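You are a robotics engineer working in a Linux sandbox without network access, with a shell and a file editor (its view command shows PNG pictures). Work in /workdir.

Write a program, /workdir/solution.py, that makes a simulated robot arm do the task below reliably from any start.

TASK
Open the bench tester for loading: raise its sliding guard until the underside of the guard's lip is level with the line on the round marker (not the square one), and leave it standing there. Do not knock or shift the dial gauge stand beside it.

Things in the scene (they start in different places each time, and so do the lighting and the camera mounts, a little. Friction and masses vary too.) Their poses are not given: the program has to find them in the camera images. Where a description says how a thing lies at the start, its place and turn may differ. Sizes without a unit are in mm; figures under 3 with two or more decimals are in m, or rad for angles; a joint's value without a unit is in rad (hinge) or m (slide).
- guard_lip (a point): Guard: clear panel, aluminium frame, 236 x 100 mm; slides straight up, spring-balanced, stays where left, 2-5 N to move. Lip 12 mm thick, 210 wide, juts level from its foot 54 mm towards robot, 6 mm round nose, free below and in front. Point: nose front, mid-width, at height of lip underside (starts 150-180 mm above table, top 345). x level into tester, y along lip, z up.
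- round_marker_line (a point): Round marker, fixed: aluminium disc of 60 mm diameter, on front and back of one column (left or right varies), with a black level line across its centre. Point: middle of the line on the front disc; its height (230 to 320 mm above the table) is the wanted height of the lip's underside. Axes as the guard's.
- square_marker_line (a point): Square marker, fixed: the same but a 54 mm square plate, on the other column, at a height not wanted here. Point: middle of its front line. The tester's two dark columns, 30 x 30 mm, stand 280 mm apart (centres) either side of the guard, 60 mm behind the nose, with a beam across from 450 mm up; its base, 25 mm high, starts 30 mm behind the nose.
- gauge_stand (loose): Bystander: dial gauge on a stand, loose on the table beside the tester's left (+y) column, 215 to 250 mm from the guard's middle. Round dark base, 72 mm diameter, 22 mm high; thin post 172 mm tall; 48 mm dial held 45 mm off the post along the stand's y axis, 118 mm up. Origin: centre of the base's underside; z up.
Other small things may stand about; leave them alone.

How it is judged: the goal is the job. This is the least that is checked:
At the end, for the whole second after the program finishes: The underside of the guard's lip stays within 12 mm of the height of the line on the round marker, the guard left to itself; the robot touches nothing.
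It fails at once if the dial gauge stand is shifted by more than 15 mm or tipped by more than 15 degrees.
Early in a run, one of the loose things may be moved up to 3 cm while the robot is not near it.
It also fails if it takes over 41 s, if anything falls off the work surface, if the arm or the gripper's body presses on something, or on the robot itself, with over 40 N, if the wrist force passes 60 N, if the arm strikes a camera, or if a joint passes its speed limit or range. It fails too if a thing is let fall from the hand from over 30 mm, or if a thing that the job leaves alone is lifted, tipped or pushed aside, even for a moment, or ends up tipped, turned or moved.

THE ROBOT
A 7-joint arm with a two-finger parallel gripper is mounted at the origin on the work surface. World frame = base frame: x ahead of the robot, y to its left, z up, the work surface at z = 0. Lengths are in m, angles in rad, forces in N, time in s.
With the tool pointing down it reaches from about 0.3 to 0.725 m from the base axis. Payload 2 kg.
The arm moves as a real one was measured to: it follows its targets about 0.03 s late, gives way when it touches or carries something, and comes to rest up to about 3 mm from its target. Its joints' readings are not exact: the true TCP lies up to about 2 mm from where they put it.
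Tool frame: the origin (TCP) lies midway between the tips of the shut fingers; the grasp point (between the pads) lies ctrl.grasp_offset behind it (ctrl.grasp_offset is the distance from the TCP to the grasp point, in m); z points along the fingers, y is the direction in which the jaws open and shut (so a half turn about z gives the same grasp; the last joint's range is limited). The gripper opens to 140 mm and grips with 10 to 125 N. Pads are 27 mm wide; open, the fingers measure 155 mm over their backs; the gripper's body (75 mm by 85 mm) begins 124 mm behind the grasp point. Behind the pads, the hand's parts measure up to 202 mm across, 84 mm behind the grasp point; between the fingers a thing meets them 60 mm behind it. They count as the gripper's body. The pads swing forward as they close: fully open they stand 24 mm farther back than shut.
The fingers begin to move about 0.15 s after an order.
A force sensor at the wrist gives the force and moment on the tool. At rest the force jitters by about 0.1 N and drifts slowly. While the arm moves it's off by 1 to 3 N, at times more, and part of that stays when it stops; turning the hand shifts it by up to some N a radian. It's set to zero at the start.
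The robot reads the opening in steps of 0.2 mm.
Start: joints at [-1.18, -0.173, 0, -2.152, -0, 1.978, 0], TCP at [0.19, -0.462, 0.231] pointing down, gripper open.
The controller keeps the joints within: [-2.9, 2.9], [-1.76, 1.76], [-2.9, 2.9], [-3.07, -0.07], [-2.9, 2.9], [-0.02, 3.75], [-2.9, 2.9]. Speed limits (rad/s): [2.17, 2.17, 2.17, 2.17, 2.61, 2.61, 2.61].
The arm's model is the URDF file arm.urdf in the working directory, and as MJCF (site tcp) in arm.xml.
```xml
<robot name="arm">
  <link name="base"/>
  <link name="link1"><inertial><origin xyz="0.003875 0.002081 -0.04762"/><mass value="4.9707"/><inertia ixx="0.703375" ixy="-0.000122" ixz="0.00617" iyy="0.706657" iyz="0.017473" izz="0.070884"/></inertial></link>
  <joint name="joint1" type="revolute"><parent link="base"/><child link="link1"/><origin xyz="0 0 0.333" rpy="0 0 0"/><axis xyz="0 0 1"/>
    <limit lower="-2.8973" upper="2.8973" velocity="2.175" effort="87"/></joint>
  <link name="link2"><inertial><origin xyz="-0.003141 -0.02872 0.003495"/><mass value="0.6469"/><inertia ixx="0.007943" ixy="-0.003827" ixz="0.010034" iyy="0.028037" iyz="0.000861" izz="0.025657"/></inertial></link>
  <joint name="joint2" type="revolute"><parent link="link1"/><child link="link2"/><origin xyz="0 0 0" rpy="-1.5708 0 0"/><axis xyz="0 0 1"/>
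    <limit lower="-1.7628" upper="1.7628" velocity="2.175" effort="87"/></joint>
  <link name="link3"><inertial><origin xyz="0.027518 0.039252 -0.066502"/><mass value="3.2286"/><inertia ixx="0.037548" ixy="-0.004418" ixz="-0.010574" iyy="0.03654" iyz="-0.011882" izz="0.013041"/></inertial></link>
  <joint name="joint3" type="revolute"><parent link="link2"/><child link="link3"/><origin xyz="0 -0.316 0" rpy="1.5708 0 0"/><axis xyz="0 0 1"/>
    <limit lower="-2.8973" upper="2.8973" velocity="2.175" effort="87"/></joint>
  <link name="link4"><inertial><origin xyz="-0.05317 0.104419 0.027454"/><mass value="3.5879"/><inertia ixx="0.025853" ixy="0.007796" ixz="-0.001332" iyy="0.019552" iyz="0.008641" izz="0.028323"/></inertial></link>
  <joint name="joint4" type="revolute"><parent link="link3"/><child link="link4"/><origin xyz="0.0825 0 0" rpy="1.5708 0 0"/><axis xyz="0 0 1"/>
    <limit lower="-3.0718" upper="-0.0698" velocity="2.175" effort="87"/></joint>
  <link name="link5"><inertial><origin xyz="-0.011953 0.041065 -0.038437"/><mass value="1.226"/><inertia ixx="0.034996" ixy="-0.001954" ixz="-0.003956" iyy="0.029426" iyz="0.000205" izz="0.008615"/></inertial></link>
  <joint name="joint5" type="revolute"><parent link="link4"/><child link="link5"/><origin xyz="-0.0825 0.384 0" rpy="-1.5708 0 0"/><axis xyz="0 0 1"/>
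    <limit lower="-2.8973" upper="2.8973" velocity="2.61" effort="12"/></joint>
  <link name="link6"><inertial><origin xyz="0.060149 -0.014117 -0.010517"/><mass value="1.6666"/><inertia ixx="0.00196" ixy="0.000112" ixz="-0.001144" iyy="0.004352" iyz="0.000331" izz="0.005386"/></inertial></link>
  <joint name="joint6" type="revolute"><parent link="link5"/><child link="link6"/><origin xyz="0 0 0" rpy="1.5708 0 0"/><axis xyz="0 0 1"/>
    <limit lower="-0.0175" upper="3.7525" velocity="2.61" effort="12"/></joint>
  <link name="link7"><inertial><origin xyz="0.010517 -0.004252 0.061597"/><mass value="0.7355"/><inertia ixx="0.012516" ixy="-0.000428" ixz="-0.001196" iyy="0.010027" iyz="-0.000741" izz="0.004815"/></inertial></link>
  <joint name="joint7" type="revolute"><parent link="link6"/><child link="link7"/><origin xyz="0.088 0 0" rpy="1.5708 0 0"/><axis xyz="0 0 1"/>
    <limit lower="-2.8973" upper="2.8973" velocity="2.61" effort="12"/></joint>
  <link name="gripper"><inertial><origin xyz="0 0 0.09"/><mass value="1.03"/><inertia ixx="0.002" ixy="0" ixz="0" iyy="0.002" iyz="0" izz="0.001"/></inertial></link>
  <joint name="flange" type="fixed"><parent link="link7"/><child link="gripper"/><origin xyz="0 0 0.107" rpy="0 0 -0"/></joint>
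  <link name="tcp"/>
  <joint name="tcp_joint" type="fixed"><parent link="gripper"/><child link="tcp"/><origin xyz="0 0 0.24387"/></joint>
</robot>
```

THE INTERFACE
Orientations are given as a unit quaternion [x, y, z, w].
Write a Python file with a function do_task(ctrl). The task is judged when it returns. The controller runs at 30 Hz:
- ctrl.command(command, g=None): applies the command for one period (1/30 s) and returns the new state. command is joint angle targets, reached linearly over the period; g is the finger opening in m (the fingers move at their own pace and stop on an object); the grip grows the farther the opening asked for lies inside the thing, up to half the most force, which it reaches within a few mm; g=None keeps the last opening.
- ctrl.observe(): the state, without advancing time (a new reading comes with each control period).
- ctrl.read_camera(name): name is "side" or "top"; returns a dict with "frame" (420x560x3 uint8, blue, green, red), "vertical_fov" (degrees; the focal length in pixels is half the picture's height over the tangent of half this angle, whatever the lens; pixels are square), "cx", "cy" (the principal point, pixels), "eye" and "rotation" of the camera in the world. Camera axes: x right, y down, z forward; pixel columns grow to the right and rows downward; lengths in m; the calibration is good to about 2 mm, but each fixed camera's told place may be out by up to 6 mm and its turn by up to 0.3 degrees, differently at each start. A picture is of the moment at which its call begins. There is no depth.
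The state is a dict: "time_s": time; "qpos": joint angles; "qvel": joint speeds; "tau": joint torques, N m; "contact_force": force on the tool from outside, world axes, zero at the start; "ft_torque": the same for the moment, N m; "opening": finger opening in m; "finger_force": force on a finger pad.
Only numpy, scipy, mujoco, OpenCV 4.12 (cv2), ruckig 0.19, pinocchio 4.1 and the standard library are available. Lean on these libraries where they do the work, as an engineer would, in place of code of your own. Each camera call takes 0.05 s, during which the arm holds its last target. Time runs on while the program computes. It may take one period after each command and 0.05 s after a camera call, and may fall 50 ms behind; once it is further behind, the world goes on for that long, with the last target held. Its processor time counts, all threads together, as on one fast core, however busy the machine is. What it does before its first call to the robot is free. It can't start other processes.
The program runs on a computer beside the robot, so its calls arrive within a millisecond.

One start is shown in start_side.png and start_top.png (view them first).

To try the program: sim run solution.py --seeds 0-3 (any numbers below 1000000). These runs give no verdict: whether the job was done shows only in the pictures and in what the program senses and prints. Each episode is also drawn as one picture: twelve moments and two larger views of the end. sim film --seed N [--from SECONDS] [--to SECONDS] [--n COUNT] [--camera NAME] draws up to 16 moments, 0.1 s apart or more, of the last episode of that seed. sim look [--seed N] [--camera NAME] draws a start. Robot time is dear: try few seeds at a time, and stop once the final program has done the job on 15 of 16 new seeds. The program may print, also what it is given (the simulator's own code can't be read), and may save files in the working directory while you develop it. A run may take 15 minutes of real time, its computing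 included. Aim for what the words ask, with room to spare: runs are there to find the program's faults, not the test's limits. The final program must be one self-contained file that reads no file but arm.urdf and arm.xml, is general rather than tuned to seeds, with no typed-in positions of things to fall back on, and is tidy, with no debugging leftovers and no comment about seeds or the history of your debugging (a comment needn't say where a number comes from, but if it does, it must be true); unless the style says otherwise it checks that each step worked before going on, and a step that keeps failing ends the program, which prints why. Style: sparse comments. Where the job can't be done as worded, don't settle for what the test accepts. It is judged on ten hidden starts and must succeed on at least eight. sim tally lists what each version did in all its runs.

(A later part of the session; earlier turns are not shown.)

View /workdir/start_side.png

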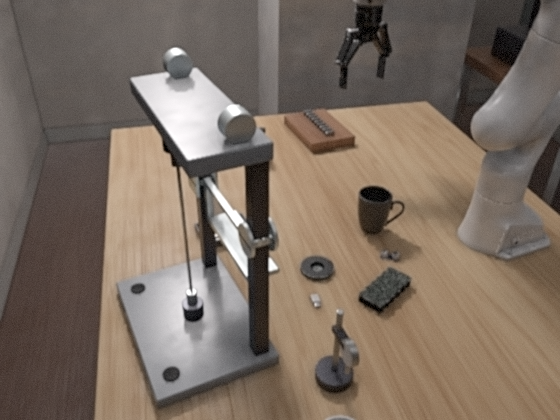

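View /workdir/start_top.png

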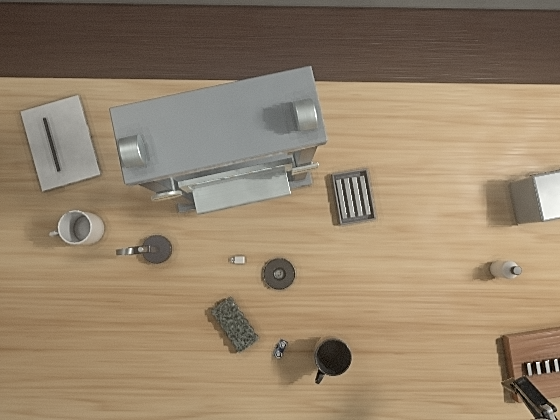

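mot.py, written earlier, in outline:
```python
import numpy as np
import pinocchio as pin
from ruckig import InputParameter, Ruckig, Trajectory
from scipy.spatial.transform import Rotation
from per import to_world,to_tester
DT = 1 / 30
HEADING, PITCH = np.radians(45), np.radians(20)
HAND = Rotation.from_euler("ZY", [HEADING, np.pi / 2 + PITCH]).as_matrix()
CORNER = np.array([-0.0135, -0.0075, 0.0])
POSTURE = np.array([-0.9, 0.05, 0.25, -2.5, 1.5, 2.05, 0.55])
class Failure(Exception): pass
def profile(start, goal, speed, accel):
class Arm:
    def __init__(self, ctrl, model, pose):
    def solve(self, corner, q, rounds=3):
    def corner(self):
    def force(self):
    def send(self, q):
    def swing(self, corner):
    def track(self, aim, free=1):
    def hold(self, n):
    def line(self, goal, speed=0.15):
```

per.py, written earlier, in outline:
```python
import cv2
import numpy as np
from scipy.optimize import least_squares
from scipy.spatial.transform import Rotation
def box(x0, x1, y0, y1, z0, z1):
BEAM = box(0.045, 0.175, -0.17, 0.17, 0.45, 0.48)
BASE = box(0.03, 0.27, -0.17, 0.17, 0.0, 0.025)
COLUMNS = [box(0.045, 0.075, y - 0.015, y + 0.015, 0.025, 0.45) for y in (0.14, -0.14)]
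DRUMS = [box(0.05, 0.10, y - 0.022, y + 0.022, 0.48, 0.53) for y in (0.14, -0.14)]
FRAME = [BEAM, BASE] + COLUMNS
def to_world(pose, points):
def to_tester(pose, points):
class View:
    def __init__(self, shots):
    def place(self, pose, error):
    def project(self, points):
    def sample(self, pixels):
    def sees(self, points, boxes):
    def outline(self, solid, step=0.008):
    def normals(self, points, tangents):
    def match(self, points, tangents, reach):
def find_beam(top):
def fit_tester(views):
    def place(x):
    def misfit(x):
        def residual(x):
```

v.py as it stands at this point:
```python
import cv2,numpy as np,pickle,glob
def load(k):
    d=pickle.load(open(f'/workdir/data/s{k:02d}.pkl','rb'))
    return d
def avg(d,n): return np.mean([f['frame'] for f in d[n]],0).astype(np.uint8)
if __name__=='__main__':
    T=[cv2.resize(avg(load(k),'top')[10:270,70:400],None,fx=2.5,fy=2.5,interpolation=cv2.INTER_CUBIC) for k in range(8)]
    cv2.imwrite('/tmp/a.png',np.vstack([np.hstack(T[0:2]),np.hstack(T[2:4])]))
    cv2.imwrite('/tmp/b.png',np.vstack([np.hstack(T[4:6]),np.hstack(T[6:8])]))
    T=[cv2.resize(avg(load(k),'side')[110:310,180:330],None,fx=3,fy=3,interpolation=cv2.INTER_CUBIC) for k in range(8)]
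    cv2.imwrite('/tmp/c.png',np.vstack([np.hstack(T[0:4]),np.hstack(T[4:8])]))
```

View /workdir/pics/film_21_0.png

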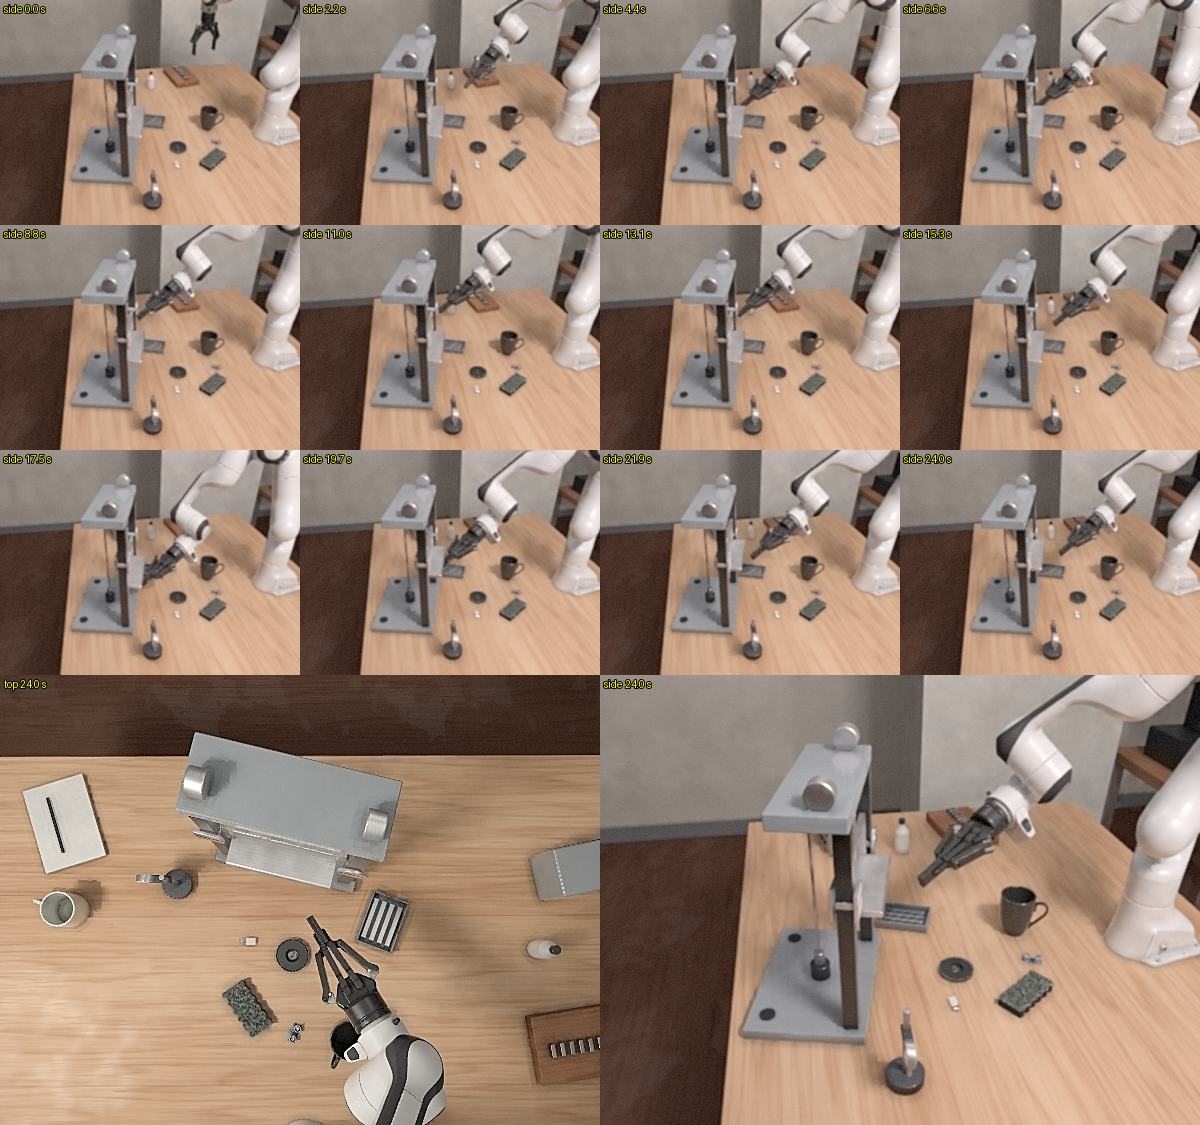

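```bash
cd /workdir; cat > t3.py <<'E'
import mot,itertools
from mot import *
np.set_printoptions(suppress=True,linewidth=200,precision=2)
class C:
    def observe(s): return {'qpos':np.array([-1.18,-.173,0,-2.152,0,1.978,0])}
m=pin.buildModelFromUrdf('arm.urdf')
mot.HAND=mot.HAND@np.diag([-1,-1,1]);mot.CORNER=-mot.CORNER
for post in ([-0.9, 0.05, 0.25, -2.5, 1.5, 2.05, -2.55],[-1.1, 0.05, 0.5, -2.5, 1.5, 2.05, -2.4]):
  mot.POSTURE=np.array(post);Q=[];E=[];Wr=[]
  for p in itertools.product((.46,.57,.68),(-.15,0,.17),(-.27,0,.27)):
    a=Arm(C(),m,p)
    for c in ([-.06,-.19,.22],[.043,-.14,.18],[.043,-.19,.33],[-.03,-.03,.125],[.025,0,.125],[.025,0,.31],[-.06,-.08,.29]):
        q=a.solve(c,mot.POSTURE,40);Q.append(q);a.state={'qpos':q};E.append(np.linalg.norm(a.corner()-c));Wr.append(np.linalg.norm(a.data.oMi[6].translation[:2]))
        if q[3]<-2.95 or q[6]<-2.8:print(p,c,q,round(Wr[-1],3))
  print(np.min(Q,0),np.max(Q,0),max(E),min(Wr))
E
python3 t3.py
cat > t4.py <<'E'
from per import *
import pickle,time
def lip_scores(views,zs):
    S=[]
    for z in zs:
        lip=box(.001,.054,-.105,.105,z,z+.012); row=[]
        for v in views:
            p,t=v.outline(lip,.004); k=v.sees(p,FRAME)&(p[:,0]<.036); u,n=v.normals(p[k],t[k])
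            s=v.sample(np.stack([u+n,u-n],1)); d=s[:,0]-s[:,1]
            d=d-d.mean(1,keepdims=True)*.7
            w=np.where(t[k][:,0]>.5,1,.2)
            row.append((np.minimum(np.linalg.norm(d,axis=1),25)*w).sum()/w.sum() if k.any() else 0)
        S.append(row)
    return np.array(S)
Vs=pickle.load(open('views.pkl','rb'))
V,d=pickle.load(open('after.pkl','rb'))
for v,n in zip(V,d): v.image=View(d[n]).image
zs=np.arange(.14,.35,.002)
for k,V in enumerate(Vs+[V]):
    t=time.process_time();S=lip_scores(V,zs);T=S.sum(1);b=T.argmax()
    print(k,np.round(zs[S.argmax(0)],3),round(zs[b],3),S[b].round(1),round(T[b],1),round(T[abs(zs-zs[b])>.015].max(),1),round(time.process_time()-t,2))
E
python3 t4.py
```

```text
(0.46, 0, -0.27) [-0.03, -0.03, 0.125] [-0.95 -0.2   0.16 -3.07  1.74  1.95 -2.85] 0.201
(0.46, 0, -0.27) [0.025, 0, 0.125] [-0.85 -0.11  0.29 -2.95  1.95  2.02 -2.84] 0.239
(0.46, 0, -0.27) [0.025, 0, 0.31] [-0.74 -0.84  0.2  -3.    1.63  2.05 -2.07] 0.187
(0.46, 0, -0.27) [-0.06, -0.08, 0.29] [-1.14 -0.93 -0.01 -3.09  1.22  1.69 -2.16] 0.161
(0.46, 0.17, -0.27) [-0.06, -0.19, 0.22] [-1.23 -1.31  0.07 -3.41  1.25  1.59 -2.13] 0.089
(0.46, 0.17, -0.27) [0.043, -0.14, 0.18] [-0.71 -0.5   0.27 -3.11  1.96  2.05 -2.58] 0.187
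(0.46, 0.17, -0.27) [0.043, -0.19, 0.33] [-0.86 -0.96  0.13 -3.03  1.47  1.92 -1.99] 0.166
(0.46, 0.17, -0.27) [-0.03, -0.03, 0.125] [-0.2  -0.43  0.46 -3.25  2.74  2.12 -2.84] 0.143
(0.46, 0.17, -0.27) [0.025, 0, 0.125] [-0.41 -0.23  0.62 -3.05  2.73  2.13 -2.9 ] 0.208
(0.46, 0.17, -0.27) [0.025, 0, 0.31] [-0.1  -0.96  0.49 -3.03  2.21  2.61 -1.99] 0.18
(0.46, 0.17, -0.27) [-0.06, -0.08, 0.29] [-0.22 -1.95  0.38 -3.53  1.56  2.4  -1.16] 0.061
(0.46, 0.17, 0) [-0.03, -0.03, 0.125] [-0.66 -0.23  0.41 -3.08  2.    1.97 -2.84] 0.197
(0.46, 0.17, 0) [0.025, 0, 0.125] [-0.61 -0.1   0.52 -2.93  2.16  2.06 -2.85] 0.247
(0.46, 0.17, 0) [0.025, 0, 0.31] [-0.41 -0.82  0.37 -2.97  1.83  2.13 -2.06] 0.198
(0.46, 0.17, 0) [-0.06, -0.08, 0.29] [-0.75 -1.08  0.14 -3.17  1.42  1.77 -2.05] 0.136
(0.46, 0.17, 0.27) [-0.03, -0.03, 0.125] [-0.79 -0.    0.36 -2.82  1.55  1.93 -2.8 ] 0.281
(0.57, 0, -0.27) [-0.03, -0.03, 0.125] [-0.83  0.01  0.32 -2.81  1.98  2.07 -2.82] 0.287
(0.57, 0, -0.27) [0.025, 0, 0.125] [-0.76  0.12  0.38 -2.65  2.08  2.17 -2.82] 0.335
(0.57, 0.17, -0.27) [-0.06, -0.19, 0.22] [-0.74 -0.65  0.21 -3.11  1.79  2.04 -2.4 ] 0.182
(0.57, 0.17, -0.27) [-0.03, -0.03, 0.125] [-0.53 -0.08  0.62 -2.9   2.62  2.17 -2.94] 0.256
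(0.57, 0.17, -0.27) [0.025, 0, 0.125] [-0.51  0.09  0.6  -2.7   2.64  2.27 -3.  ] 0.321
(0.57, 0.17, -0.27) [-0.06, -0.08, 0.29] [-0.3  -0.92  0.4  -3.07  2.07  2.41 -2.07] 0.172
(0.57, 0.17, 0) [-0.03, -0.03, 0.125] [-0.66  0.05  0.49 -2.75  2.04  2.12 -2.83] 0.304
(0.57, 0.17, 0) [0.025, 0, 0.125] [-0.58  0.18  0.52 -2.59  2.12  2.23 -2.83] 0.355
(0.68, 0.17, -0.27) [-0.03, -0.03, 0.125] [-0.49  0.2   0.53 -2.55  2.56  2.34 -2.99] 0.368
(0.68, 0.17, -0.27) [0.025, 0, 0.125] [-0.38  0.34  0.47 -2.34  2.57  2.43 -3.  ] 0.43
[-1.31 -1.95 -0.14 -3.53  0.75  1.26 -3.  ] [-0.1   1.33  0.68 -0.5   2.74  2.65 -1.16] 0.10555541119991799 0.06107942422536901
(0.46, 0, -0.27) [-0.03, -0.03, 0.125] [-1.16 -0.22  0.38 -3.07  1.75  1.9  -2.84] 0.2
(0.46, 0, -0.27) [0.025, 0, 0.125] [-1.07 -0.12  0.51 -2.95  1.96  1.99 -2.83] 0.238
(0.46, 0, -0.27) [0.025, 0, 0.31] [-0.87 -0.86  0.31 -3.    1.67  1.95 -2.07] 0.187
(0.46, 0, -0.27) [-0.06, -0.08, 0.29] [-1.25 -0.93  0.09 -3.09  1.26  1.61 -2.18] 0.162
(0.46, 0.17, -0.27) [-0.06, -0.19, 0.22] [-1.28 -1.31  0.15 -3.4   1.31  1.53 -2.15] 0.09
(0.46, 0.17, -0.27) [0.043, -0.14, 0.18] [-0.87 -0.53  0.45 -3.12  1.99  1.97 -2.55] 0.185
(0.46, 0.17, -0.27) [0.043, -0.19, 0.33] [-0.97 -0.98  0.22 -3.03  1.51  1.82 -1.99] 0.166
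(0.46, 0.17, -0.27) [-0.03, -0.03, 0.125] [-0.32 -0.46  0.65 -3.25  2.78  2.1  -2.77] 0.141
(0.46, 0.17, -0.27) [0.025, 0, 0.125] [-0.59 -0.27  0.84 -3.05  2.75  2.11 -2.84] 0.206
(0.46, 0.17, -0.27) [0.025, 0, 0.31] [-0.21 -1.02  0.6  -3.05  2.19  2.52 -1.9 ] 0.177
(0.46, 0.17, -0.27) [-0.06, -0.08, 0.29] [-0.19 -1.93  0.39 -3.53  1.57  2.45 -1.16] 0.062
(0.46, 0.17, 0) [-0.03, -0.03, 0.125] [-0.85 -0.26  0.62 -3.09  2.02  1.92 -2.82] 0.196
(0.46, 0.17, 0) [0.025, 0, 0.125] [-0.83 -0.11  0.75 -2.93  2.16  2.04 -2.84] 0.246
(0.46, 0.17, 0) [0.025, 0, 0.31] [-0.53 -0.87  0.48 -2.98  1.85  2.03 -2.03] 0.197
(0.46, 0.17, 0) [-0.06, -0.08, 0.29] [-0.85 -1.09  0.22 -3.16  1.46  1.68 -2.06] 0.137
(0.46, 0.17, 0.27) [-0.03, -0.03, 0.125] [-1.01 -0.    0.59 -2.82  1.55  1.93 -2.8 ] 0.281
(0.57, 0, -0.27) [-0.03, -0.03, 0.125] [-1.06  0.01  0.54 -2.8   1.98  2.08 -2.83] 0.287
(0.57, 0, -0.27) [0.025, 0, 0.125] [-0.98  0.14  0.59 -2.65  2.07  2.19 -2.83] 0.336
(0.57, 0.17, -0.27) [-0.06, -0.19, 0.22] [-0.89 -0.68  0.36 -3.11  1.82  1.95 -2.38] 0.181
(0.57, 0.17, -0.27) [-0.03, -0.03, 0.125] [-0.75 -0.1   0.85 -2.9   2.63  2.16 -2.91] 0.255
(0.57, 0.17, -0.27) [0.025, 0, 0.125] [-0.71  0.1   0.8  -2.7   2.64  2.29 -3.02] 0.322
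(0.57, 0.17, -0.27) [-0.06, -0.08, 0.29] [-0.41 -0.97  0.51 -3.09  2.09  2.32 -2.  ] 0.17
(0.57, 0.17, 0) [-0.03, -0.03, 0.125] [-0.88  0.06  0.71 -2.75  2.04  2.13 -2.84] 0.304
(0.57, 0.17, 0) [0.025, 0, 0.125] [-0.78  0.21  0.72 -2.58  2.11  2.27 -2.86] 0.357
(0.68, 0, -0.27) [-0.03, -0.03, 0.125] [-0.93  0.26  0.57 -2.49  2.04  2.27 -2.81] 0.385
(0.68, 0.17, -0.27) [-0.03, -0.03, 0.125] [-0.66  0.23  0.7  -2.54  2.56  2.36 -3.03] 0.37
(0.68, 0.17, -0.27) [0.025, 0, 0.125] [-0.52  0.36  0.6  -2.33  2.57  2.46 -3.05] 0.432
[-1.53 -1.93  0.08 -3.53  0.57  1.31 -3.05] [-0.19  1.34  0.92 -0.5   2.78  2.61 -1.16] 0.1053459231523325 0.061930488941865244
0 [0.18  0.182] 0.18 [14.4 24.7] 39.1 28.6 0.06
1 [0.248 0.154] 0.166 [12.1 22.9] 35.0 28.0 0.06
2 [0.172 0.156] 0.172 [15.1 23.7] 38.9 32.3 0.06
3 [0.176 0.158] 0.164 [ 8.5 21.5] 30.1 25.8 0.06
4 [0.164 0.156] 0.164 [16. 25.] 41.0 34.4 0.06
5 [0.158 0.15 ] 0.158 [18.  23.5] 41.5 31.2 0.06
6 [0.164 0.148] 0.164 [14.6 19.8] 34.5 29.4 0.06
7 [0.164 0.148] 0.164 [15.7 23.5] 39.3 31.4 0.06
8 [0.164 0.164] 0.164 [14.9 24.6] 39.5 27.4 0.06
9 [0.178 0.164] 0.172 [13.9 23.8] 37.6 30.1 0.06
10 [0.17 0.14] 0.154 [ 9.2 21.3] 30.5 30.4 0.06
11 [0.158 0.144] 0.158 [14.8 21.3] 36.2 30.0 0.06
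12 [0.168 0.186] 0.168 [20.1 20.7] 40.9 31.0 0.06
13 [0.152 0.142] 0.15 [14.3 23.6] 38.0 36.1 0.06
14 [0.156 0.148] 0.156 [12.5 19.9] 32.4 23.8 0.06
15 [0.162 0.142] 0.162 [17.3 20.5] 37.8 30.3 0.06
16 [0.172 0.144] 0.172 [21.8 21.2] 43.0 31.8 0.06
17 [0.162 0.144] 0.162 [19.8 20.5] 40.2 30.5 0.06
18 [0.162 0.152] 0.162 [20.7 21.1] 41.9 30.6 0.06
19 [0.166 0.158] 0.166 [21.2 22.6] 43.8 32.7 0.06
20 [0.258 0.264] 0.258 [17.4 24.2] 41.6 27.8 0.06
```

```bash
cd /workdir; cat > solution.py <<'E'
"""Raise the bench tester's guard to the line on the round marker.

The cameras give the tester's pose and the left marker's height. They see the markers nearly
edge-on and the right one is often hidden, so its height and shape are felt with the shut
fingers, which then hook under the lip and lift it.

Points are in the tester's frame: origin on the table below the middle of the lip's nose,
x into the tester, y to its left, z up.
"""
import cv2
import numpy as np
import pinocchio as pin
from ruckig import InputParameter, Ruckig, Trajectory
from scipy.ndimage import gaussian_filter1d
from scipy.optimize import least_squares
from scipy.spatial.transform import Rotation


def box(x0, x1, y0, y1, z0, z1):
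    return np.array([[x0, y0, z0], [x1, y1, z1]])


X, Y, Z = np.eye(3)
LEFT, RIGHT = 0.14, -0.14
COLUMN_FRONT, MARKER_FRONT = 0.045, 0.036
MARKER_RADIUS, MARKER_RANGE = 0.03, (0.23, 0.32)
NOSE_RADIUS, LIP_LOWEST = 0.006, 0.15
BEAM = box(0.045, 0.175, -0.17, 0.17, 0.45, 0.48)
BASE = box(0.03, 0.27, -0.17, 0.17, 0.0, 0.025)
COLUMNS = [box(0.045, 0.075, y - 0.015, y + 0.015, 0.025, 0.45) for y in (LEFT, RIGHT)]
DRUMS = [box(0.05, 0.10, y - 0.022, y + 0.022, 0.48, 0.53) for y in (LEFT, RIGHT)]
GUARD_AT_START = box(0.0, 0.066, -0.118, 0.118, 0.15, 0.28)
FRAME = [BEAM, BASE] + COLUMNS

# The hand comes in from the right, away from the gauge stand, and points down so that the
# wrist clears the things on the table. It is steered by its foremost upper fingertip corner.
HEADING, PITCH = np.radians(45), np.radians(28)
HAND = Rotation.from_euler("ZY", [HEADING, np.pi / 2 + PITCH]).as_matrix()
CORNER = np.array([-0.0135, -0.0075, 0.0])
SLOPE = np.tan(PITCH) / np.cos(HEADING)
POSTURE = np.array([-0.9, 0.05, 0.25, -2.5, 1.5, 2.05, 0.55])
STANDOFF = np.array([-0.02, -0.21, 0.22])
HOOK_X, HOOK_Y = 0.021, -0.06

PERIOD = 1 / 30
TOUCH_FORCE, MAX_FORCE = 3.5, 25.0
LIP_TOLERANCE = 0.008


class Failure(Exception):
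    pass


def turn(yaw):
    return Rotation.from_euler("z", yaw).as_matrix()


def to_world(pose, points):
    return points @ turn(pose[2]).T + [pose[0], pose[1], 0]


def to_tester(pose, points):
    return (points - [pose[0], pose[1], 0]) @ turn(pose[2])


def lattice(xs, ys, zs):
    return np.stack(np.meshgrid(xs, ys, zs, indexing="ij"), -1).squeeze()


class View:
    """One camera's picture, averaged over a few frames, and its geometry."""

    def __init__(self, ctrl, name):
        self.ctrl, self.name = ctrl, name
        shot = self.capture()
        self.focal = self.image.shape[0] / 2 / np.tan(np.radians(shot["vertical_fov"]) / 2)
        self.centre = np.array([shot["cx"], shot["cy"]])
        self.told_eye = np.array(shot["eye"])
        self.told_axes = Rotation.from_quat(shot["rotation"]).as_matrix()
        self.eye, self.axes = self.told_eye, self.told_axes

    def capture(self):
        shots = [self.ctrl.read_camera(self.name) for _ in range(3)]
        self.image = np.mean([shot["frame"] for shot in shots], axis=0, dtype=np.float32)
        return shots[0]

    def place(self, pose, error):
        """Express the camera in the tester's frame, corrected by its mounting error."""
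        self.eye = to_tester(pose, self.told_eye + error[:3])
        self.axes = turn(-pose[2]) @ self.told_axes @ Rotation.from_rotvec(error[3:]).as_matrix()

    def project(self, points):
        local = (points - self.eye) @ self.axes
        return self.centre + self.focal * local[..., :2] / local[..., 2:]

    def sample(self, pixels):
        return cv2.remap(self.image, pixels.astype(np.float32), None, cv2.INTER_CUBIC,
                         borderMode=cv2.BORDER_REPLICATE)

    def sees(self, points, solids):
        solids, ray = np.array(solids)[:, :, None], self.eye - points
        a, b = (solids[:, 0] + 0.001 - points) / ray, (solids[:, 1] - 0.001 - points) / ray
        enter, leave = np.minimum(a, b).max(-1), np.maximum(a, b).min(-1)
        return ~((enter < leave) & (leave > 0)).any(0)

    def outline(self, solid, step):
        """Points and tangents along a box's silhouette, drawn in a little for its bevels."""
        solid = solid + [[0.0007], [-0.0007]]
        points, tangents = [], []
        for axis, i, j in np.ndindex(3, 2, 2):
            u, v = (axis + 1) % 3, (axis + 2) % 3
            if ((self.eye[u] > solid[i, u]) == i) != ((self.eye[v] > solid[j, v]) == j):
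                along = np.arange(solid[0, axis] + step, solid[1, axis] - step / 2, step)
                edge = np.zeros((len(along), 3))
                edge[:, axis], edge[:, u], edge[:, v] = along, solid[i, u], solid[j, v]
                points.append(edge)
                tangents.append(np.tile(np.eye(3)[axis], (len(along), 1)))
        return np.vstack(points), np.vstack(tangents)

    def normals(self, points, tangents):
        pixels = self.project(points)
        along = self.project(points + 0.001 * tangents) - pixels
        return pixels, along[:, ::-1] * [1, -1] / np.linalg.norm(along, axis=1, keepdims=True)

    def match_frame(self, reach):
        """Pair points on the tester's outline with the strongest edge within reach (pixels)."""
        points, tangents = map(np.vstack, zip(*(self.outline(solid, 0.008) for solid in FRAME)))
        keep = self.sees(points, FRAME + DRUMS + [GUARD_AT_START]) & (points[:, 2] > 0.01)
        points = points[keep]
        pixels, normal = self.normals(points, tangents[keep])
        offsets = np.arange(-reach - 0.75, reach + 0.8, 0.25)
        lines = pixels[:, None] + offsets[:, None] * normal[:, None]
        along = normal[:, None, ::-1] * [1.5, -1.5]
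        colour = sum(self.sample(lines + k * along) for k in (-1, 0, 1)) / 3
        light = 255 * (colour.clip(0) / 255) ** 1.8
        contrast = np.linalg.norm(light[:, 6:] - light[:, :-6], axis=2)
        best = contrast.argmax(1)
        good = (best > 0) & (best < contrast.shape[1] - 1) & (contrast.max(1) > 8)
        return points[good], (pixels + offsets[best + 3, None] * normal)[good], normal[good]


def find_beam(top):
    """Rough tester pose, from the rectangle of the beam's top."""
    cell = 0.003
    grid = lattice(np.arange(-0.3, 0.3, cell), np.arange(-0.45, 0.45, cell), BEAM[1, 2])
    deep, wide = np.round((BEAM[1] - BEAM[0])[:2] / cell).astype(int)
    found = []
    for yaw in np.radians(np.arange(-30, 31, 1.5)):
        window = (0.7, 0, yaw)
        plan = cv2.GaussianBlur(top.sample(top.project(to_world(window, grid))), (0, 0), 1)
        gx, gy = (np.linalg.norm(np.gradient(plan, axis=i), axis=2).clip(0, 8) for i in (0, 1))
        gx, gy = cv2.blur(gx, (wide, 1), anchor=(0, 0)), cv2.blur(gy, (1, deep), anchor=(0, 0))
        score = gx[:-deep, :-wide] + gx[deep:, :-wide] + gy[:-deep, :-wide] + gy[:-deep, wide:]
        corner = grid[np.unravel_index(score.argmax(), score.shape)]
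        found.append((score.max(), *to_world(window, corner - BEAM[0])[:2], yaw))
    return np.array(max(found)[1:])


def fit_tester(side, top):
    """Fit the tester's pose (x, y, yaw) and both cameras' mounting errors to its edges."""
    views = (side, top)

    def place(params):
        for view, error in zip(views, params[3:].reshape(2, 6)):
            view.place(params[:3], error)

    def gaps(params, matches):
        place(params)
        return [((view.project(points) - seen) * normal).sum(1)
                for view, (points, seen, normal) in zip(views, matches)]

    def residual(params, matches, scale):
        r = np.concatenate(gaps(params, matches)) / scale
        return np.r_[np.sign(r) * np.sqrt(np.log1p(r * r)), params[3:] / 0.003]

    params = np.r_[find_beam(top), np.zeros(12)]
    for reach in (8, 6, 4, 3, 2, 1.5):
        place(params)
        matches = [view.match_frame(reach) for view in views]
        params = least_squares(residual, params, x_scale=0.003, max_nfev=6, args=(matches, reach / 4)).x
    if min(np.sum(abs(gap) < 0.75) for gap in gaps(params, matches)) < 80:
        raise Failure("the tester's outline does not match the pictures")
    return params[:3]


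def see_left_marker(side):
    """Height of the bright clamp that crosses the dark column at the marker's centre."""
    heights = np.arange(MARKER_RANGE[0] - 0.025, MARKER_RANGE[1] + 0.025, 0.0005)
    face = lattice(np.linspace(0.052, 0.068, 9), LEFT + 0.017, heights)
    shade = np.log(side.sample(side.project(face)).mean((0, 2)).clip(0) + 10)
    ridge = gaussian_filter1d(shade, 8) - gaussian_filter1d(shade, 24)
    if ridge.max() < 0.12:
        raise Failure("the left marker is not to be seen")
    return heights[ridge.argmax()]


def see_lip(views, near):
    """Height of the lip's underside whose outline best matches the pictures."""
    def score(view, height):
        points, tangents = view.outline(box(0, 0.054, -0.105, 0.105, height, height + 0.012), 0.004)
        keep = view.sees(points, FRAME) & (points[:, 0] < MARKER_FRONT)
        if not keep.any():
            return 0.0
        pixels, normal = view.normals(points[keep], tangents[keep])
        step = -np.diff(view.sample(np.stack([pixels + normal, pixels - normal], 1)), axis=1)[:, 0]
        step -= 0.7 * step.mean(1, keepdims=True)
        return np.average(np.linalg.norm(step, axis=1).clip(0, 25), weights=0.2 + 0.8 * tangents[keep, 0])

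    return max(near + np.arange(-0.03, 0.031, 0.001), key=lambda h: sum(score(view, h) for view in views))


def survey(ctrl):
    side, top = View(ctrl, "side"), View(ctrl, "top")
    pose = fit_tester(side, top)
    return (side, top), pose, see_left_marker(side)


def profile(start, goal, speed, accel):
    """Jerk-limited move, one sample per control period."""
    n = len(start)
    job, path = InputParameter(n), Trajectory(n)
    job.current_position, job.target_position = list(start), list(goal)
    job.max_velocity, job.max_acceleration, job.max_jerk = [speed] * n, [accel] * n, [8 * accel] * n
    Ruckig(n).calculate(job, path)
    times = np.arange(PERIOD, path.duration + PERIOD, PERIOD)
    return [np.array(path.at_time(min(t, path.duration))[0]) for t in times]


class Arm:
    """Moves the fingertip corner in the tester's frame, the hand's attitude held fixed."""

    def __init__(self, ctrl, model, pose):
        self.ctrl, self.model, self.data, self.pose = ctrl, model, model.createData(), pose
        self.tcp = model.getFrameId("tcp")
        self.axes = turn(pose[2]) @ HAND
        self.state = ctrl.observe()
        self.q = np.array(self.state["qpos"])
        self.aim, self.trim = self.corner(), np.zeros(3)

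    def corner(self):
        pin.framesForwardKinematics(self.model, self.data, np.array(self.state["qpos"]))
        return to_tester(self.pose, self.data.oMf[self.tcp].act(CORNER))

    def force(self):
        return self.state["contact_force"] @ turn(self.pose[2])

    def solve(self, corner, q, rounds):
        goal = to_world(self.pose, corner) - self.axes @ CORNER
        for _ in range(rounds):
            jacobian = pin.computeFrameJacobian(self.model, self.data, q, self.tcp, pin.LOCAL_WORLD_ALIGNED)
            now = pin.updateFramePlacement(self.model, self.data, self.tcp)
            error = np.r_[goal - now.translation, pin.log3(self.axes @ now.rotation.T)]
            pull = 0.3 * (POSTURE - q)
            step = pull + np.linalg.pinv(jacobian) @ (error - jacobian @ pull)
            q = q + step / max(1, 4 * abs(step).max())
        margin = np.minimum(q - self.model.lowerPositionLimit, self.model.upperPositionLimit - q)
        if np.linalg.norm(error[:3]) > 0.002 or margin.min() < 0.02:
            raise Failure(f"the arm cannot reach {np.round(goal, 3)}")
        return q

    def send(self, q):
        self.q, self.state = q, self.ctrl.command(q, 0.0)
        if np.linalg.norm(self.force()) > MAX_FORCE:
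            raise Failure("the hand met something unexpected")

    def swing(self, corner):
        for q in profile(self.q, self.solve(corner, POSTURE, 40), 1.0, 2.0):
            self.send(q)
        self.aim = corner

    def track(self, aim, trimmed=1.0):
        """One period of motion; the tracking error is integrated away along the trimmed axes."""
        previous, self.aim = self.aim, aim
        self.send(self.solve(aim + self.trim, self.q, 3))
        self.trim = np.clip(self.trim + 0.15 * trimmed * (previous - self.corner()), -0.01, 0.01)

    def hold(self, periods, trimmed=1.0):
        """Stand still and return the mean force."""
        forces = []
        for _ in range(periods):
            self.track(self.aim, trimmed)
            forces.append(self.force())
        return np.mean(forces[periods // 2:], axis=0)

    def line(self, goal, speed=0.15, trimmed=1.0):
        start, length = self.aim, np.linalg.norm(goal - self.aim)
        for s in profile([0], [length], speed, 0.5):
            self.track(start + (goal - start) * s / length, trimmed)

    def feel(self, direction, reach, speed):
        """Advance until something resists; return where the corner then is, or None."""
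        rest, start, pressed = self.hold(6), self.aim, 0
        for s in profile([0], [reach], speed, 0.2):
            self.track(start + direction * s, 1 - direction)
            pressed = pressed + 1 if (rest - self.force()) @ direction > TOUCH_FORCE else 0
            if pressed == 2:
                self.aim = self.corner()
                return self.aim
        return None


def feel_column(arm):
    """How much deeper the tester stands than the cameras put it."""
    below_markers = MARKER_RANGE[0] - MARKER_RADIUS - 0.02
    arm.line(np.array([COLUMN_FRONT - 0.018, RIGHT, below_markers]))
    touch = arm.feel(X, 0.036, 0.018)
    if touch is None:
        raise Failure("the right column is not where it was seen")
    arm.line(touch - 0.002 * X, trimmed=0)
    return touch[0] - COLUMN_FRONT


def feel_right_marker(arm):
    """Return the column's depth error, the marker's bottom height and whether it is round."""
    try:
        depth = feel_column(arm)
        x = arm.aim[0]
        under = arm.feel(Z, MARKER_RANGE[1] - 0.015 - arm.aim[2], 0.035)
        if under is None:
            raise Failure("no marker felt on the right column")
        bottom = under[2] + SLOPE * (under[0] - depth - MARKER_FRONT)
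        if bottom + MARKER_RADIUS < MARKER_RANGE[0] - 0.008:
            raise Failure("the finger was stopped below the marker's range")

        # A square is as wide just above its bottom as at its centre; a disc is much narrower.
        beside = RIGHT - MARKER_RADIUS - 0.02
        arm.line(np.array([x, RIGHT - 0.005, under[2] - 0.008]))
        arm.line(np.array([x, beside, under[2] - 0.008]))
        edges = []
        for rise in (0.003, MARKER_RADIUS):
            arm.line(np.array([x, beside, under[2] + rise]))
            edge = arm.feel(Y, 0.06, 0.03)
            if edge is None:
                raise Failure("the right marker's edge was not felt")
            edges.append(edge[1])
            arm.line(np.array([x, beside, edge[2]]))
        taper = edges[0] - edges[1]
        if not (abs(taper) < 0.006 or taper > 0.009):
            raise Failure(f"the right marker feels neither round nor square (taper {taper * 1000:.0f} mm)")
        return depth, bottom, taper > 0.009
    except Failure:
        arm.line(arm.aim - 0.025 * X - 0.01 * Y)
        raise


def raise_guard(arm, views, depth, height):
    # The nose rests on the finger's sloping upper edge, above the corner.
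    rise = SLOPE * (HOOK_X - NOSE_RADIUS) + NOSE_RADIUS * (np.hypot(1, SLOPE) - 1)
    low = np.array([HOOK_X + depth, HOOK_Y, LIP_LOWEST - 0.016 - rise])
    high = np.array([HOOK_X + depth, HOOK_Y, height - rise])
    aside = np.array([depth + 0.005, RIGHT - 0.03])

    arm.line(np.r_[aside, arm.aim[2]])
    arm.line(np.r_[aside, low[2]], 0.2)
    arm.line(low)
    arm.hold(4)
    arm.line(high - 0.01 * Z, 0.07, Z)
    arm.line(high, 0.015, Z)
    arm.hold(8, Z)
    arm.line(high - 0.015 * (X + Z), trimmed=0)
    arm.line(np.array([depth - 0.015, RIGHT, high[2] - 0.02]))

    for view in views:
        view.capture()
    seen = see_lip(views, height)
    if abs(seen - height) > LIP_TOLERANCE:
        raise Failure(f"the lip is seen at {seen * 1000:.0f} mm, not {height * 1000:.0f} mm")
    return seen


def twice(step, *args):
    try:
        return step(*args)
    except Failure as reason:
        print(f"Trying again: {reason}")
        return step(*args)


def do_task(ctrl):
    model = pin.buildModelFromUrdf("arm.urdf")
    try:
        views, pose, left_height = twice(survey, ctrl)
        arm = Arm(ctrl, model, pose)
        arm.swing(STANDOFF)
        depth, bottom, right_is_round = twice(feel_right_marker, arm)
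        height = bottom + MARKER_RADIUS if right_is_round else left_height
        print(f"Round marker on the {'right' if right_is_round else 'left'}, line at {height * 1000:.0f} mm")
        seen = twice(raise_guard, arm, views, depth, height)
        print(f"Guard raised: lip seen at {seen * 1000:.0f} mm")
    except Failure as reason:
        print(f"Stopped: {reason}")
E
cat > t3.py <<'E'
import itertools,pickle
from solution import *
from v import load
np.set_printoptions(suppress=True,linewidth=200,precision=3)
class C:
    def __init__(s,d=None): s.d=d;s.i=0
    def observe(s): return {'qpos':np.array([-1.18,-.173,0,-2.152,0,1.978,0])}
    def read_camera(s,n): s.i+=1; return s.d[n][s.i%4]
m=pin.buildModelFromUrdf('arm.urdf')
P=[]
for k in range(20):
    V,p,h=survey(C(load(k)));P.append(p);print(k,p,round(h,4),[len(v.match_frame(1.5)[0]) for v in V])
def chk(PP):
  Q=[];Wr=[];sw=[]
  for p in PP:
    a=Arm(C(),m,p)
    for c in (STANDOFF,[.043,-.14,.18],[.043,-.19,.33],[.005,-.17,.12],[.021,-.06,.12],[.021,-.06,.31],[.006,-.06,.295],[-.015,-.14,.29]):
        try:q=a.solve(np.array(c),POSTURE,40)
        except Failure: print('X',p,c);continue
        Q.append(q);Wr.append(np.linalg.norm(a.data.oMi[6].translation[:2]))
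        if c is STANDOFF:
            T=[]
            for qq in profile(a.q,q,1,2): a.state={'qpos':qq};T.append(a.corner())
            sw.append([np.max(T,0)[0],np.min(T,0)[2]])
  print(np.min(Q,0),np.max(Q,0),min(Wr),np.max(sw,0),np.min(sw,0))
chk(P);chk(itertools.product((.47,.52,.57,.68),(-.15,0,.08,.17),(-.26,0,.26)))
E
python3 t3.py
```

```text
0 [ 0.621  0.049 -0.242] 0.3145 [252, 217]
1 [0.616 0.003 0.221] 0.3065 [277, 226]
2 [ 0.525  0.055 -0.202] 0.247 [279, 186]
3 [ 0.474 -0.027  0.038] 0.2725 [269, 160]
4 [ 0.578  0.059 -0.214] 0.278 [285, 213]
5 [ 0.618  0.008 -0.109] 0.268 [289, 211]
6 [ 0.568 -0.051 -0.062] 0.2905 [306, 186]
7 [ 0.617  0.041 -0.136] 0.2715 [278, 236]
8 [0.621 0.039 0.14 ] 0.273 [263, 215]
9 [ 0.611 -0.034  0.139] 0.2725 [268, 216]
10 [ 0.564 -0.117 -0.177] 0.317 [318, 206]
11 [ 0.574 -0.043 -0.234] 0.2875 [270, 224]
12 [ 0.523  0.027 -0.156] 0.309 [312, 149]
13 [ 0.651 -0.016 -0.119] 0.287 [287, 210]
14 [0.557 0.035 0.182] 0.2975 [269, 176]
15 [ 0.571  0.13  -0.227] 0.318 [290, 207]
16 [ 0.514  0.031 -0.077] 0.3 [291, 217]
17 [ 0.597  0.038 -0.067] 0.2315 [310, 194]
18 [ 0.576  0.156 -0.21 ] 0.287 [297, 208]
19 [ 0.621  0.023 -0.214] 0.312 [296, 212]
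[-1.106 -0.659  0.027 -2.824  0.999  1.651  0.415] [-0.534  0.617  0.542 -1.507  2.239  2.399  1.208] 0.24189387109176666 [-0.007  0.201] [-0.02   0.183]
X (0.47, 0.17, -0.26) [-0.02 -0.21  0.22]
X (0.47, 0.17, -0.26) [0.005, -0.17, 0.12]
X (0.47, 0.17, -0.26) [0.006, -0.06, 0.295]
X (0.47, 0.17, -0.26) [-0.015, -0.14, 0.29]
X (0.52, 0.17, -0.26) [-0.02 -0.21  0.22]
X (0.68, -0.15, 0.26) [-0.02 -0.21  0.22]
X (0.68, -0.15, 0.26) [0.043, -0.19, 0.33]
X (0.68, -0.15, 0.26) [0.005, -0.17, 0.12]
[-1.231 -1.102 -0.084 -3.051  0.86   1.313  0.361] [-0.367  1.278  0.62  -0.494  2.407  2.628  1.507] 0.15882289228105256 [0.    0.211] [-0.02   0.182]
```

```bash
cd /workdir; mkdir -p out; cat > dev.py <<'E'
import sys,pickle; sys.path.insert(0,'/workdir')
import numpy as np, solution as S
def do_task(ctrl):
    f,sl,sv,sd=S.Arm.feel,S.see_lip,S.survey,S.Arm.send; info={'log':[]}
    def feel(a,*k):
        r=f(a,*k); print('  feel',k[0],None if r is None else np.round(r*1000,1),round(a.state['time_s'],1)); return r
    def send(a,q):
        sd(a,q); info['log'].append(np.r_[a.state['time_s'],a.aim,a.corner(),a.force(),a.trim])
    def survey(c):
        r=sv(c); info['pose']=r[1]; info['left']=r[2]; info['img0']=[v.image for v in r[0]]; print('  pose',r[1].round(3),'left',round(r[2],4)); return r
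    def see(views,near):
        info.update(h=near,V=[{k:v for k,v in w.__dict__.items() if k!='ctrl'} for w in views]); return sl(views,near)
    S.Arm.feel,S.see_lip,S.survey,S.Arm.send=feel,see,survey,send
    S.do_task(ctrl)
    S.Arm.feel,S.see_lip,S.survey,S.Arm.send=f,sl,sv,sd
    pickle.dump(info,open('/workdir/out/%.3f_%.3f.pkl'%tuple(info['pose'][:2]),'wb'))
E
sim run dev.py --seeds 2,3,8,19
```

```text
seed 2: ran (24.06 s, 0.33 s of it while the program computed)
  peaks (forces smoothed over 0.04 s; joint_speed as a share of its limit): {'wrist_N': 5.81, 'joint_speed': 0.39}
  printed:
      pose [ 0.525  0.055 -0.202] left 0.247
      feel [1. 0. 0.] [  42.4 -140.1  179.7] 4.9
      feel [0. 0. 1.] [  39.3 -140.2  259.1] 8.0
      feel [0. 1. 0.] [  40.1 -163.   260.5] 11.1
      feel [0. 1. 0.] [  40.4 -172.4  288.9] 13.5
    Round marker on the right, line at 294 mm
    Guard raised: lip seen at 298 mm
seed 3: ran (25.51 s, 0.24 s of it while the program computed)
  peaks (forces smoothed over 0.04 s; joint_speed as a share of its limit): {'wrist_N': 4.71, 'joint_speed': 0.39}
  printed:
      pose [ 0.474 -0.027  0.038] left 0.2725
      feel [1. 0. 0.] [  52.4 -140.1  179.9] 5.1
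      feel [0. 0. 1.] [  49.1 -140.   210.2] 6.8
      feel [0. 1. 0.] [  50.  -165.3  211.8] 9.8
      feel [0. 1. 0.] [  50.2 -173.3  240.1] 12.1
    Trying again: the right marker feels neither round nor square (taper 8 mm)
      feel [1. 0. 0.] [  52.4 -140.1  179.9] 16.1
      feel [0. 0. 1.] [  49.  -140.   210.2] 17.7
      feel [0. 1. 0.] [  50.  -165.2  211.8] 20.7
      feel [0. 1. 0.] [  50.2 -173.3  240. ] 23.0
    Stopped: the right marker feels neither round nor square (taper 8 mm)
seed 8: ran (31.93 s, 0.3 s of it while the program computed)
  peaks (forces smoothed over 0.04 s; joint_speed as a share of its limit): {'wrist_N': 4.71, 'joint_speed': 0.39}
  printed:
      pose [0.621 0.039 0.14 ] left 0.273
      feel [1. 0. 0.] [  49.9 -140.1  179.9] 5.1
      feel [0. 0. 1.] [  47.2 -140.   237.2] 7.5
      feel [0. 1. 0.] [  47.6 -146.1  238.9] 11.2
      feel [0. 1. 0.] [  47.5 -172.7  266.9] 13.6
    Round marker on the right, line at 272 mm
    Trying again: the lip is seen at 283 mm, not 272 mm
    Stopped: the lip is seen at 283 mm, not 272 mm
seed 19: ran (24.86 s, 0.33 s of it while the program computed)
  peaks (forces smoothed over 0.04 s; joint_speed as a share of its limit): {'wrist_N': 5.53, 'joint_speed': 0.39}
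  printed:
      pose [ 0.621  0.023 -0.214] left 0.312
      feel [1. 0. 0.] [  41.7 -140.1  179.6] 5.0
      feel [0. 0. 1.] [  38.6 -140.1  268. ] 8.3
      feel [0. 1. 0.] [  39.5 -148.6  269.5] 11.8
      feel [0. 1. 0.] [  39.6 -177.3  298.2] 14.1
    Round marker on the right, line at 302 mm
    Guard raised: lip seen at 307 mm
seed 2 drawn, picture: /workdir/pics/film_25_2.png
seed 3 drawn, picture: /workdir/pics/film_25_3.png
seed 8 drawn, picture: /workdir/pics/film_25_8.png
seed 19 drawn, picture: /workdir/pics/film_25_19.png
4 run
```

```bash
cd /workdir; cat > ov.py <<'E'
import sys,glob,pickle,os
from solution import *
np.set_printoptions(suppress=True,linewidth=200,precision=1,threshold=99999)
def views(I):
    V=[]
    for d in I['V']:
        v=View.__new__(View);v.__dict__.update(d);V.append(v)
    return V
def tile(I,name):
    v=views(I)[0];h=I['h'];sc=5
    c=v.project(np.array([.03,0,h])).astype(int);o=c-[36,52]
    im=cv2.resize(v.image[o[1]:o[1]+110,o[0]:o[0]+74],None,fx=sc,fy=sc,interpolation=cv2.INTER_CUBIC).clip(0,255).astype(np.uint8)
    p,_=v.outline(box(0,.054,-.105,.105,h,h+.012),.005);p=p[v.sees(p,FRAME)]
    for u in (v.project(p)-o+.5)*sc-.5: cv2.circle(im,tuple(np.round(u).astype(int)),1,(0,0,255),-1)
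    cv2.putText(im,name,(2,15),0,.5,(0,255,255),1);return im
if __name__=='__main__':
    n=int(sys.argv[1]);T=[]
    for f in sorted(glob.glob('out/*.pkl'),key=os.path.getmtime)[-n:]:
        I=pickle.load(open(f,'rb'))
        if 'V' in I: T.append(tile(I,'%s %.0f'%(f[4:-4],I['h']*1000)))
    while len(T)>4 and len(T)%4: T.append(T[0]*0)
    cv2.imwrite('/tmp/a.png',np.vstack([np.hstack(T[i:i+4]) for i in range(0,len(T),4)]))
E
python3 ov.py 4; python3 -c "
from ov import *
L=np.array(pickle.load(open('out/0.621_0.039.pkl','rb'))['log']);L[:,1:7]*=1000;L[:,10:]*=1000;print(L[(L[:,0]>17)&(L[:,0]<24)][::3])"
```

View /tmp/a.png

```text
[[  17.    24.4  -70.6  121.2   24.1  -73.3  121.2   -0.1    1.     0.6    0.1   -1.     0.6]
 [  17.1   25.5  -63.   121.2   25.7  -63.2  121.3    1.1    3.1    0.7   -0.    -1.6    0.6]
 [  17.2   25.9  -60.2  121.2   25.8  -60.8  121.1   -0.5    0.9    0.3   -0.2   -2.2    0.6]
 [  17.3   25.9  -60.   121.2   25.5  -62.   121.    -0.1    0.3    0.3   -0.1   -1.8    0.7]
 [  17.4   25.9  -60.   121.2   25.6  -61.8  121.     0.3    0.5    0.     0.    -0.9    0.8]
 [  17.5   25.9  -60.   121.9   25.8  -60.8  121.2   -0.3    0.8   -0.6    0.1   -0.6    0.8]
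 [  17.6   25.9  -60.   126.1   26.1  -61.1  122.9   -0.3    0.6   -0.8    0.1   -0.6    1. ]
 [  17.7   25.9  -60.   132.9   27.1  -61.8  129.7    0.2    1.4   -1.2    0.1   -0.6    1.7]
 [  17.8   25.9  -60.   139.9   28.   -61.6  139.7    0.8    1.6   -0.6    0.1   -0.6    1.7]
 [  17.9   25.9  -60.   146.9   27.7  -61.3  146.3   -0.5   -0.2    0.3    0.1   -0.6    0.7]
 [  18.    25.9  -60.   153.9   26.9  -61.3  149.6    0.7    1.1   -4.3    0.1   -0.6    0.3]
 [  18.1   25.9  -60.   160.9   26.7  -61.4  154.4   -0.4    1.    -5.3    0.1   -0.6    1.8]
 [  18.2   25.9  -60.   167.9   26.7  -61.4  164.3    0.2   -0.1   -3.7    0.1   -0.6    3.3]
 [  18.3   25.9  -60.   174.9   26.6  -61.4  174.2   -0.3    1.    -2.9    0.1   -0.6    3.4]
 [  18.4   25.9  -60.   181.9   26.6  -61.3  180.3    0.2   -0.3   -3.4    0.1   -0.6    2.7]
 [  18.5   25.9  -60.   188.9   26.6  -61.3  185.1   -0.3    0.5   -4.     0.1   -0.6    2.7]
 [  18.6   25.9  -60.   195.9   26.7  -61.4  192.4    0.8    0.8   -4.5    0.1   -0.6    3.4]
 [  18.7   25.9  -60.   202.9   26.6  -61.4  201.2   -0.2   -0.4   -3.8    0.1   -0.6    3.7]
 [  18.8   25.9  -60.   209.9   26.6  -61.4  208.5    1.1    0.8   -3.2    0.1   -0.6    3.3]
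 [  18.9   25.9  -60.   216.9   26.5  -61.3  214.2    0.2    0.5   -3.8    0.1   -0.6    3.1]
 [  19.    25.9  -60.   223.9   26.3  -61.4  220.5   -0.1   -0.4   -3.5    0.1   -0.6    3.4]
 [  19.1   25.9  -60.   230.9   26.3  -61.4  228.4    0.1   -0.    -2.7    0.1   -0.6    3.8]
 [  19.2   25.9  -60.   237.9   26.3  -61.4  236.1    0.8    1.5   -3.9    0.1   -0.6    3.8]
 [  19.3   25.9  -60.   244.7   26.3  -61.4  242.7    1.6   -0.2   -3.7    0.1   -0.6    3.5]
 [  19.4   25.9  -60.   248.6   26.2  -61.4  248.     0.1    0.5   -1.9    0.1   -0.6    3.5]
 [  19.5   25.9  -60.   249.1   26.2  -61.3  250.1    0.6    0.1   -2.3    0.1   -0.6    3.2]
 [  19.6   25.9  -60.   249.7   26.1  -61.2  250.1   -0.1    0.5   -1.2    0.1   -0.6    2.8]
 [  19.7   25.9  -60.   251.2   26.   -61.2  250.3   -0.1    0.7   -2.4    0.1   -0.6    2.6]
 [  19.8   25.9  -60.   252.7   26.   -61.2  250.6   -0.1    0.7   -3.4    0.1   -0.6    2.9]
 [  19.9   25.9  -60.   254.2   26.1  -61.2  252.3    0.1    1.    -3.9    0.1   -0.6    3.7]
 [  20.    25.9  -60.   255.7   26.1  -61.2  255.3   -0.1    1.2   -2.6    0.1   -0.6    4.1]
 [  20.1   25.9  -60.   257.2   26.   -61.2  257.2    0.1    0.6   -2.9    0.1   -0.6    3.9]
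 [  20.2   25.9  -60.   258.6   26.   -61.2  257.9    0.1    0.3   -3.3    0.1   -0.6    3.8]
 [  20.3   25.9  -60.   259.1   26.1  -61.3  258.8    0.2   -0.3   -2.9    0.1   -0.6    4. ]
 [  20.4   25.9  -60.   259.1   26.   -61.2  259.3   -0.4    0.5   -2.9    0.1   -0.6    4. ]
 [  20.5   25.9  -60.   259.1   26.   -61.3  259.3   -0.2    0.3   -3.2    0.1   -0.6    3.9]
 [  20.6   25.9  -60.   259.1   26.   -61.2  259.3    0.1    0.2   -3.3    0.1   -0.6    3.8]
 [  20.7   24.8  -60.   258.    26.   -61.3  259.3    0.5    0.4   -2.5    0.1   -0.6    3.8]
 [  20.8   20.8  -60.   253.9   24.2  -60.9  258.4    1.5    0.4    0.7    0.1   -0.6    3.8]
 [  20.9   15.5  -60.   248.7   18.4  -61.1  252.8    0.4    0.9   -0.2    0.1   -0.6    3.8]
 [  21.    11.8  -60.   244.9   12.5  -61.2  246.6   -1.6    0.8   -1.5    0.1   -0.6    3.8]
 [  21.1   10.9  -60.   244.1   10.7  -61.2  244.9   -0.6    0.4   -1.     0.1   -0.6    3.8]
 [  21.2   10.9  -60.2  244.1   10.8  -61.2  245.9    0.2    0.5    0.3    0.1   -0.4    3.6]
 [  21.3   10.1  -62.9  243.9   10.8  -61.4  246.1    0.5    1.5    0.1    0.1    0.     2.7]
 [  21.4    8.2  -70.4  243.4    9.7  -66.   245.     0.6    2.6   -0.1   -0.1   -0.3    1.8]
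 [  21.5    5.   -82.5  242.7    6.3  -77.7  243.2   -1.2    1.6    0.6   -0.3   -0.9    1.4]
 [  21.6    1.3  -96.8  241.8    2.   -94.2  242.4   -0.6    0.5   -0.9   -0.3   -0.6    1.3]
 [  21.7   -2.6 -111.3  240.9   -2.  -109.   241.5   -1.1   -0.3   -1.    -0.     0.6    1.2]
 [  21.8   -6.1 -124.8  240.    -5.  -120.7  240.3   -0.3    1.3   -0.9    0.2    1.3    1.1]
 [  21.9   -8.6 -134.4  239.4   -7.6 -131.6  239.7   -0.4    0.2    0.1    0.1    1.2    1.1]
 [  22.    -9.9 -139.1  239.1   -9.8 -138.7  239.5    0.2   -0.5   -0.5    0.     1.3    1. ]
 [  22.1  -10.1 -140.   239.1  -10.2 -139.8  239.3   -0.8    0.6   -1.     0.1    1.5    0.9]
 [  22.5  -10.  -140.2  239.1   -9.7 -138.4  239.3   -0.3    1.    -0.4    0.1    1.2    0.8]
 [  22.6   -8.4 -142.5  239.1   -9.4 -139.4  239.6   -0.1    1.9   -0.6    0.     0.4    0.6]
 [  22.7   -4.2 -148.9  239.1   -6.5 -145.3  239.8   -1.4    0.9   -0.1    0.2   -0.4    0.4]
 [  22.8    1.6 -157.5  239.1   -0.4 -155.4  239.    -1.2   -0.    -1.3    0.4   -0.6    0.1]
 [  22.9    6.7 -165.2  239.1    5.8 -164.4  238.3    0.7    0.1   -0.3    0.3   -0.1    0.3]
 [  23.     9.4 -169.3  239.1    9.7 -169.4  238.3    0.6   -0.2   -1.3    0.     0.5    0.7]
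 [  23.1    9.9 -170.   239.1   10.5 -170.   239.2    0.3    0.4    0.3   -0.4    0.8    0.9]
 [  23.2    9.9 -170.   238.9   10.5 -169.7  239.5    0.2    0.6   -0.2   -0.6    0.8    0.8]
 [  23.3    9.9 -170.   236.     9.8 -169.8  238.6   -0.6    0.    -0.1   -0.8    0.7    0.6]
 [  23.4    9.9 -170.   228.3    8.6 -169.1  233.8   -0.8    0.9    1.5   -0.6    0.5   -0.2]
 [  23.5    9.9 -170.   215.6    8.1 -169.3  220.5   -0.9   -0.4    0.7    0.1    0.1   -1. ]
 [  23.6    9.9 -170.   198.1    8.9 -169.4  202.1   -0.6    0.5   -0.5    0.8   -0.2   -0.6]
 [  23.7    9.9 -170.   178.3    9.3 -169.3  182.5    1.4    1.7   -0.8    1.2   -0.5    0.5]
 [  23.8    9.9 -170.   158.6    9.2 -169.4  163.6    1.    -1.3   -2.2    1.5   -0.8    1.5]
 [  23.9    9.9 -170.   141.9    9.4 -169.7  146.2   -0.1    0.7   -0.7    1.8   -1.     2. ]]
```

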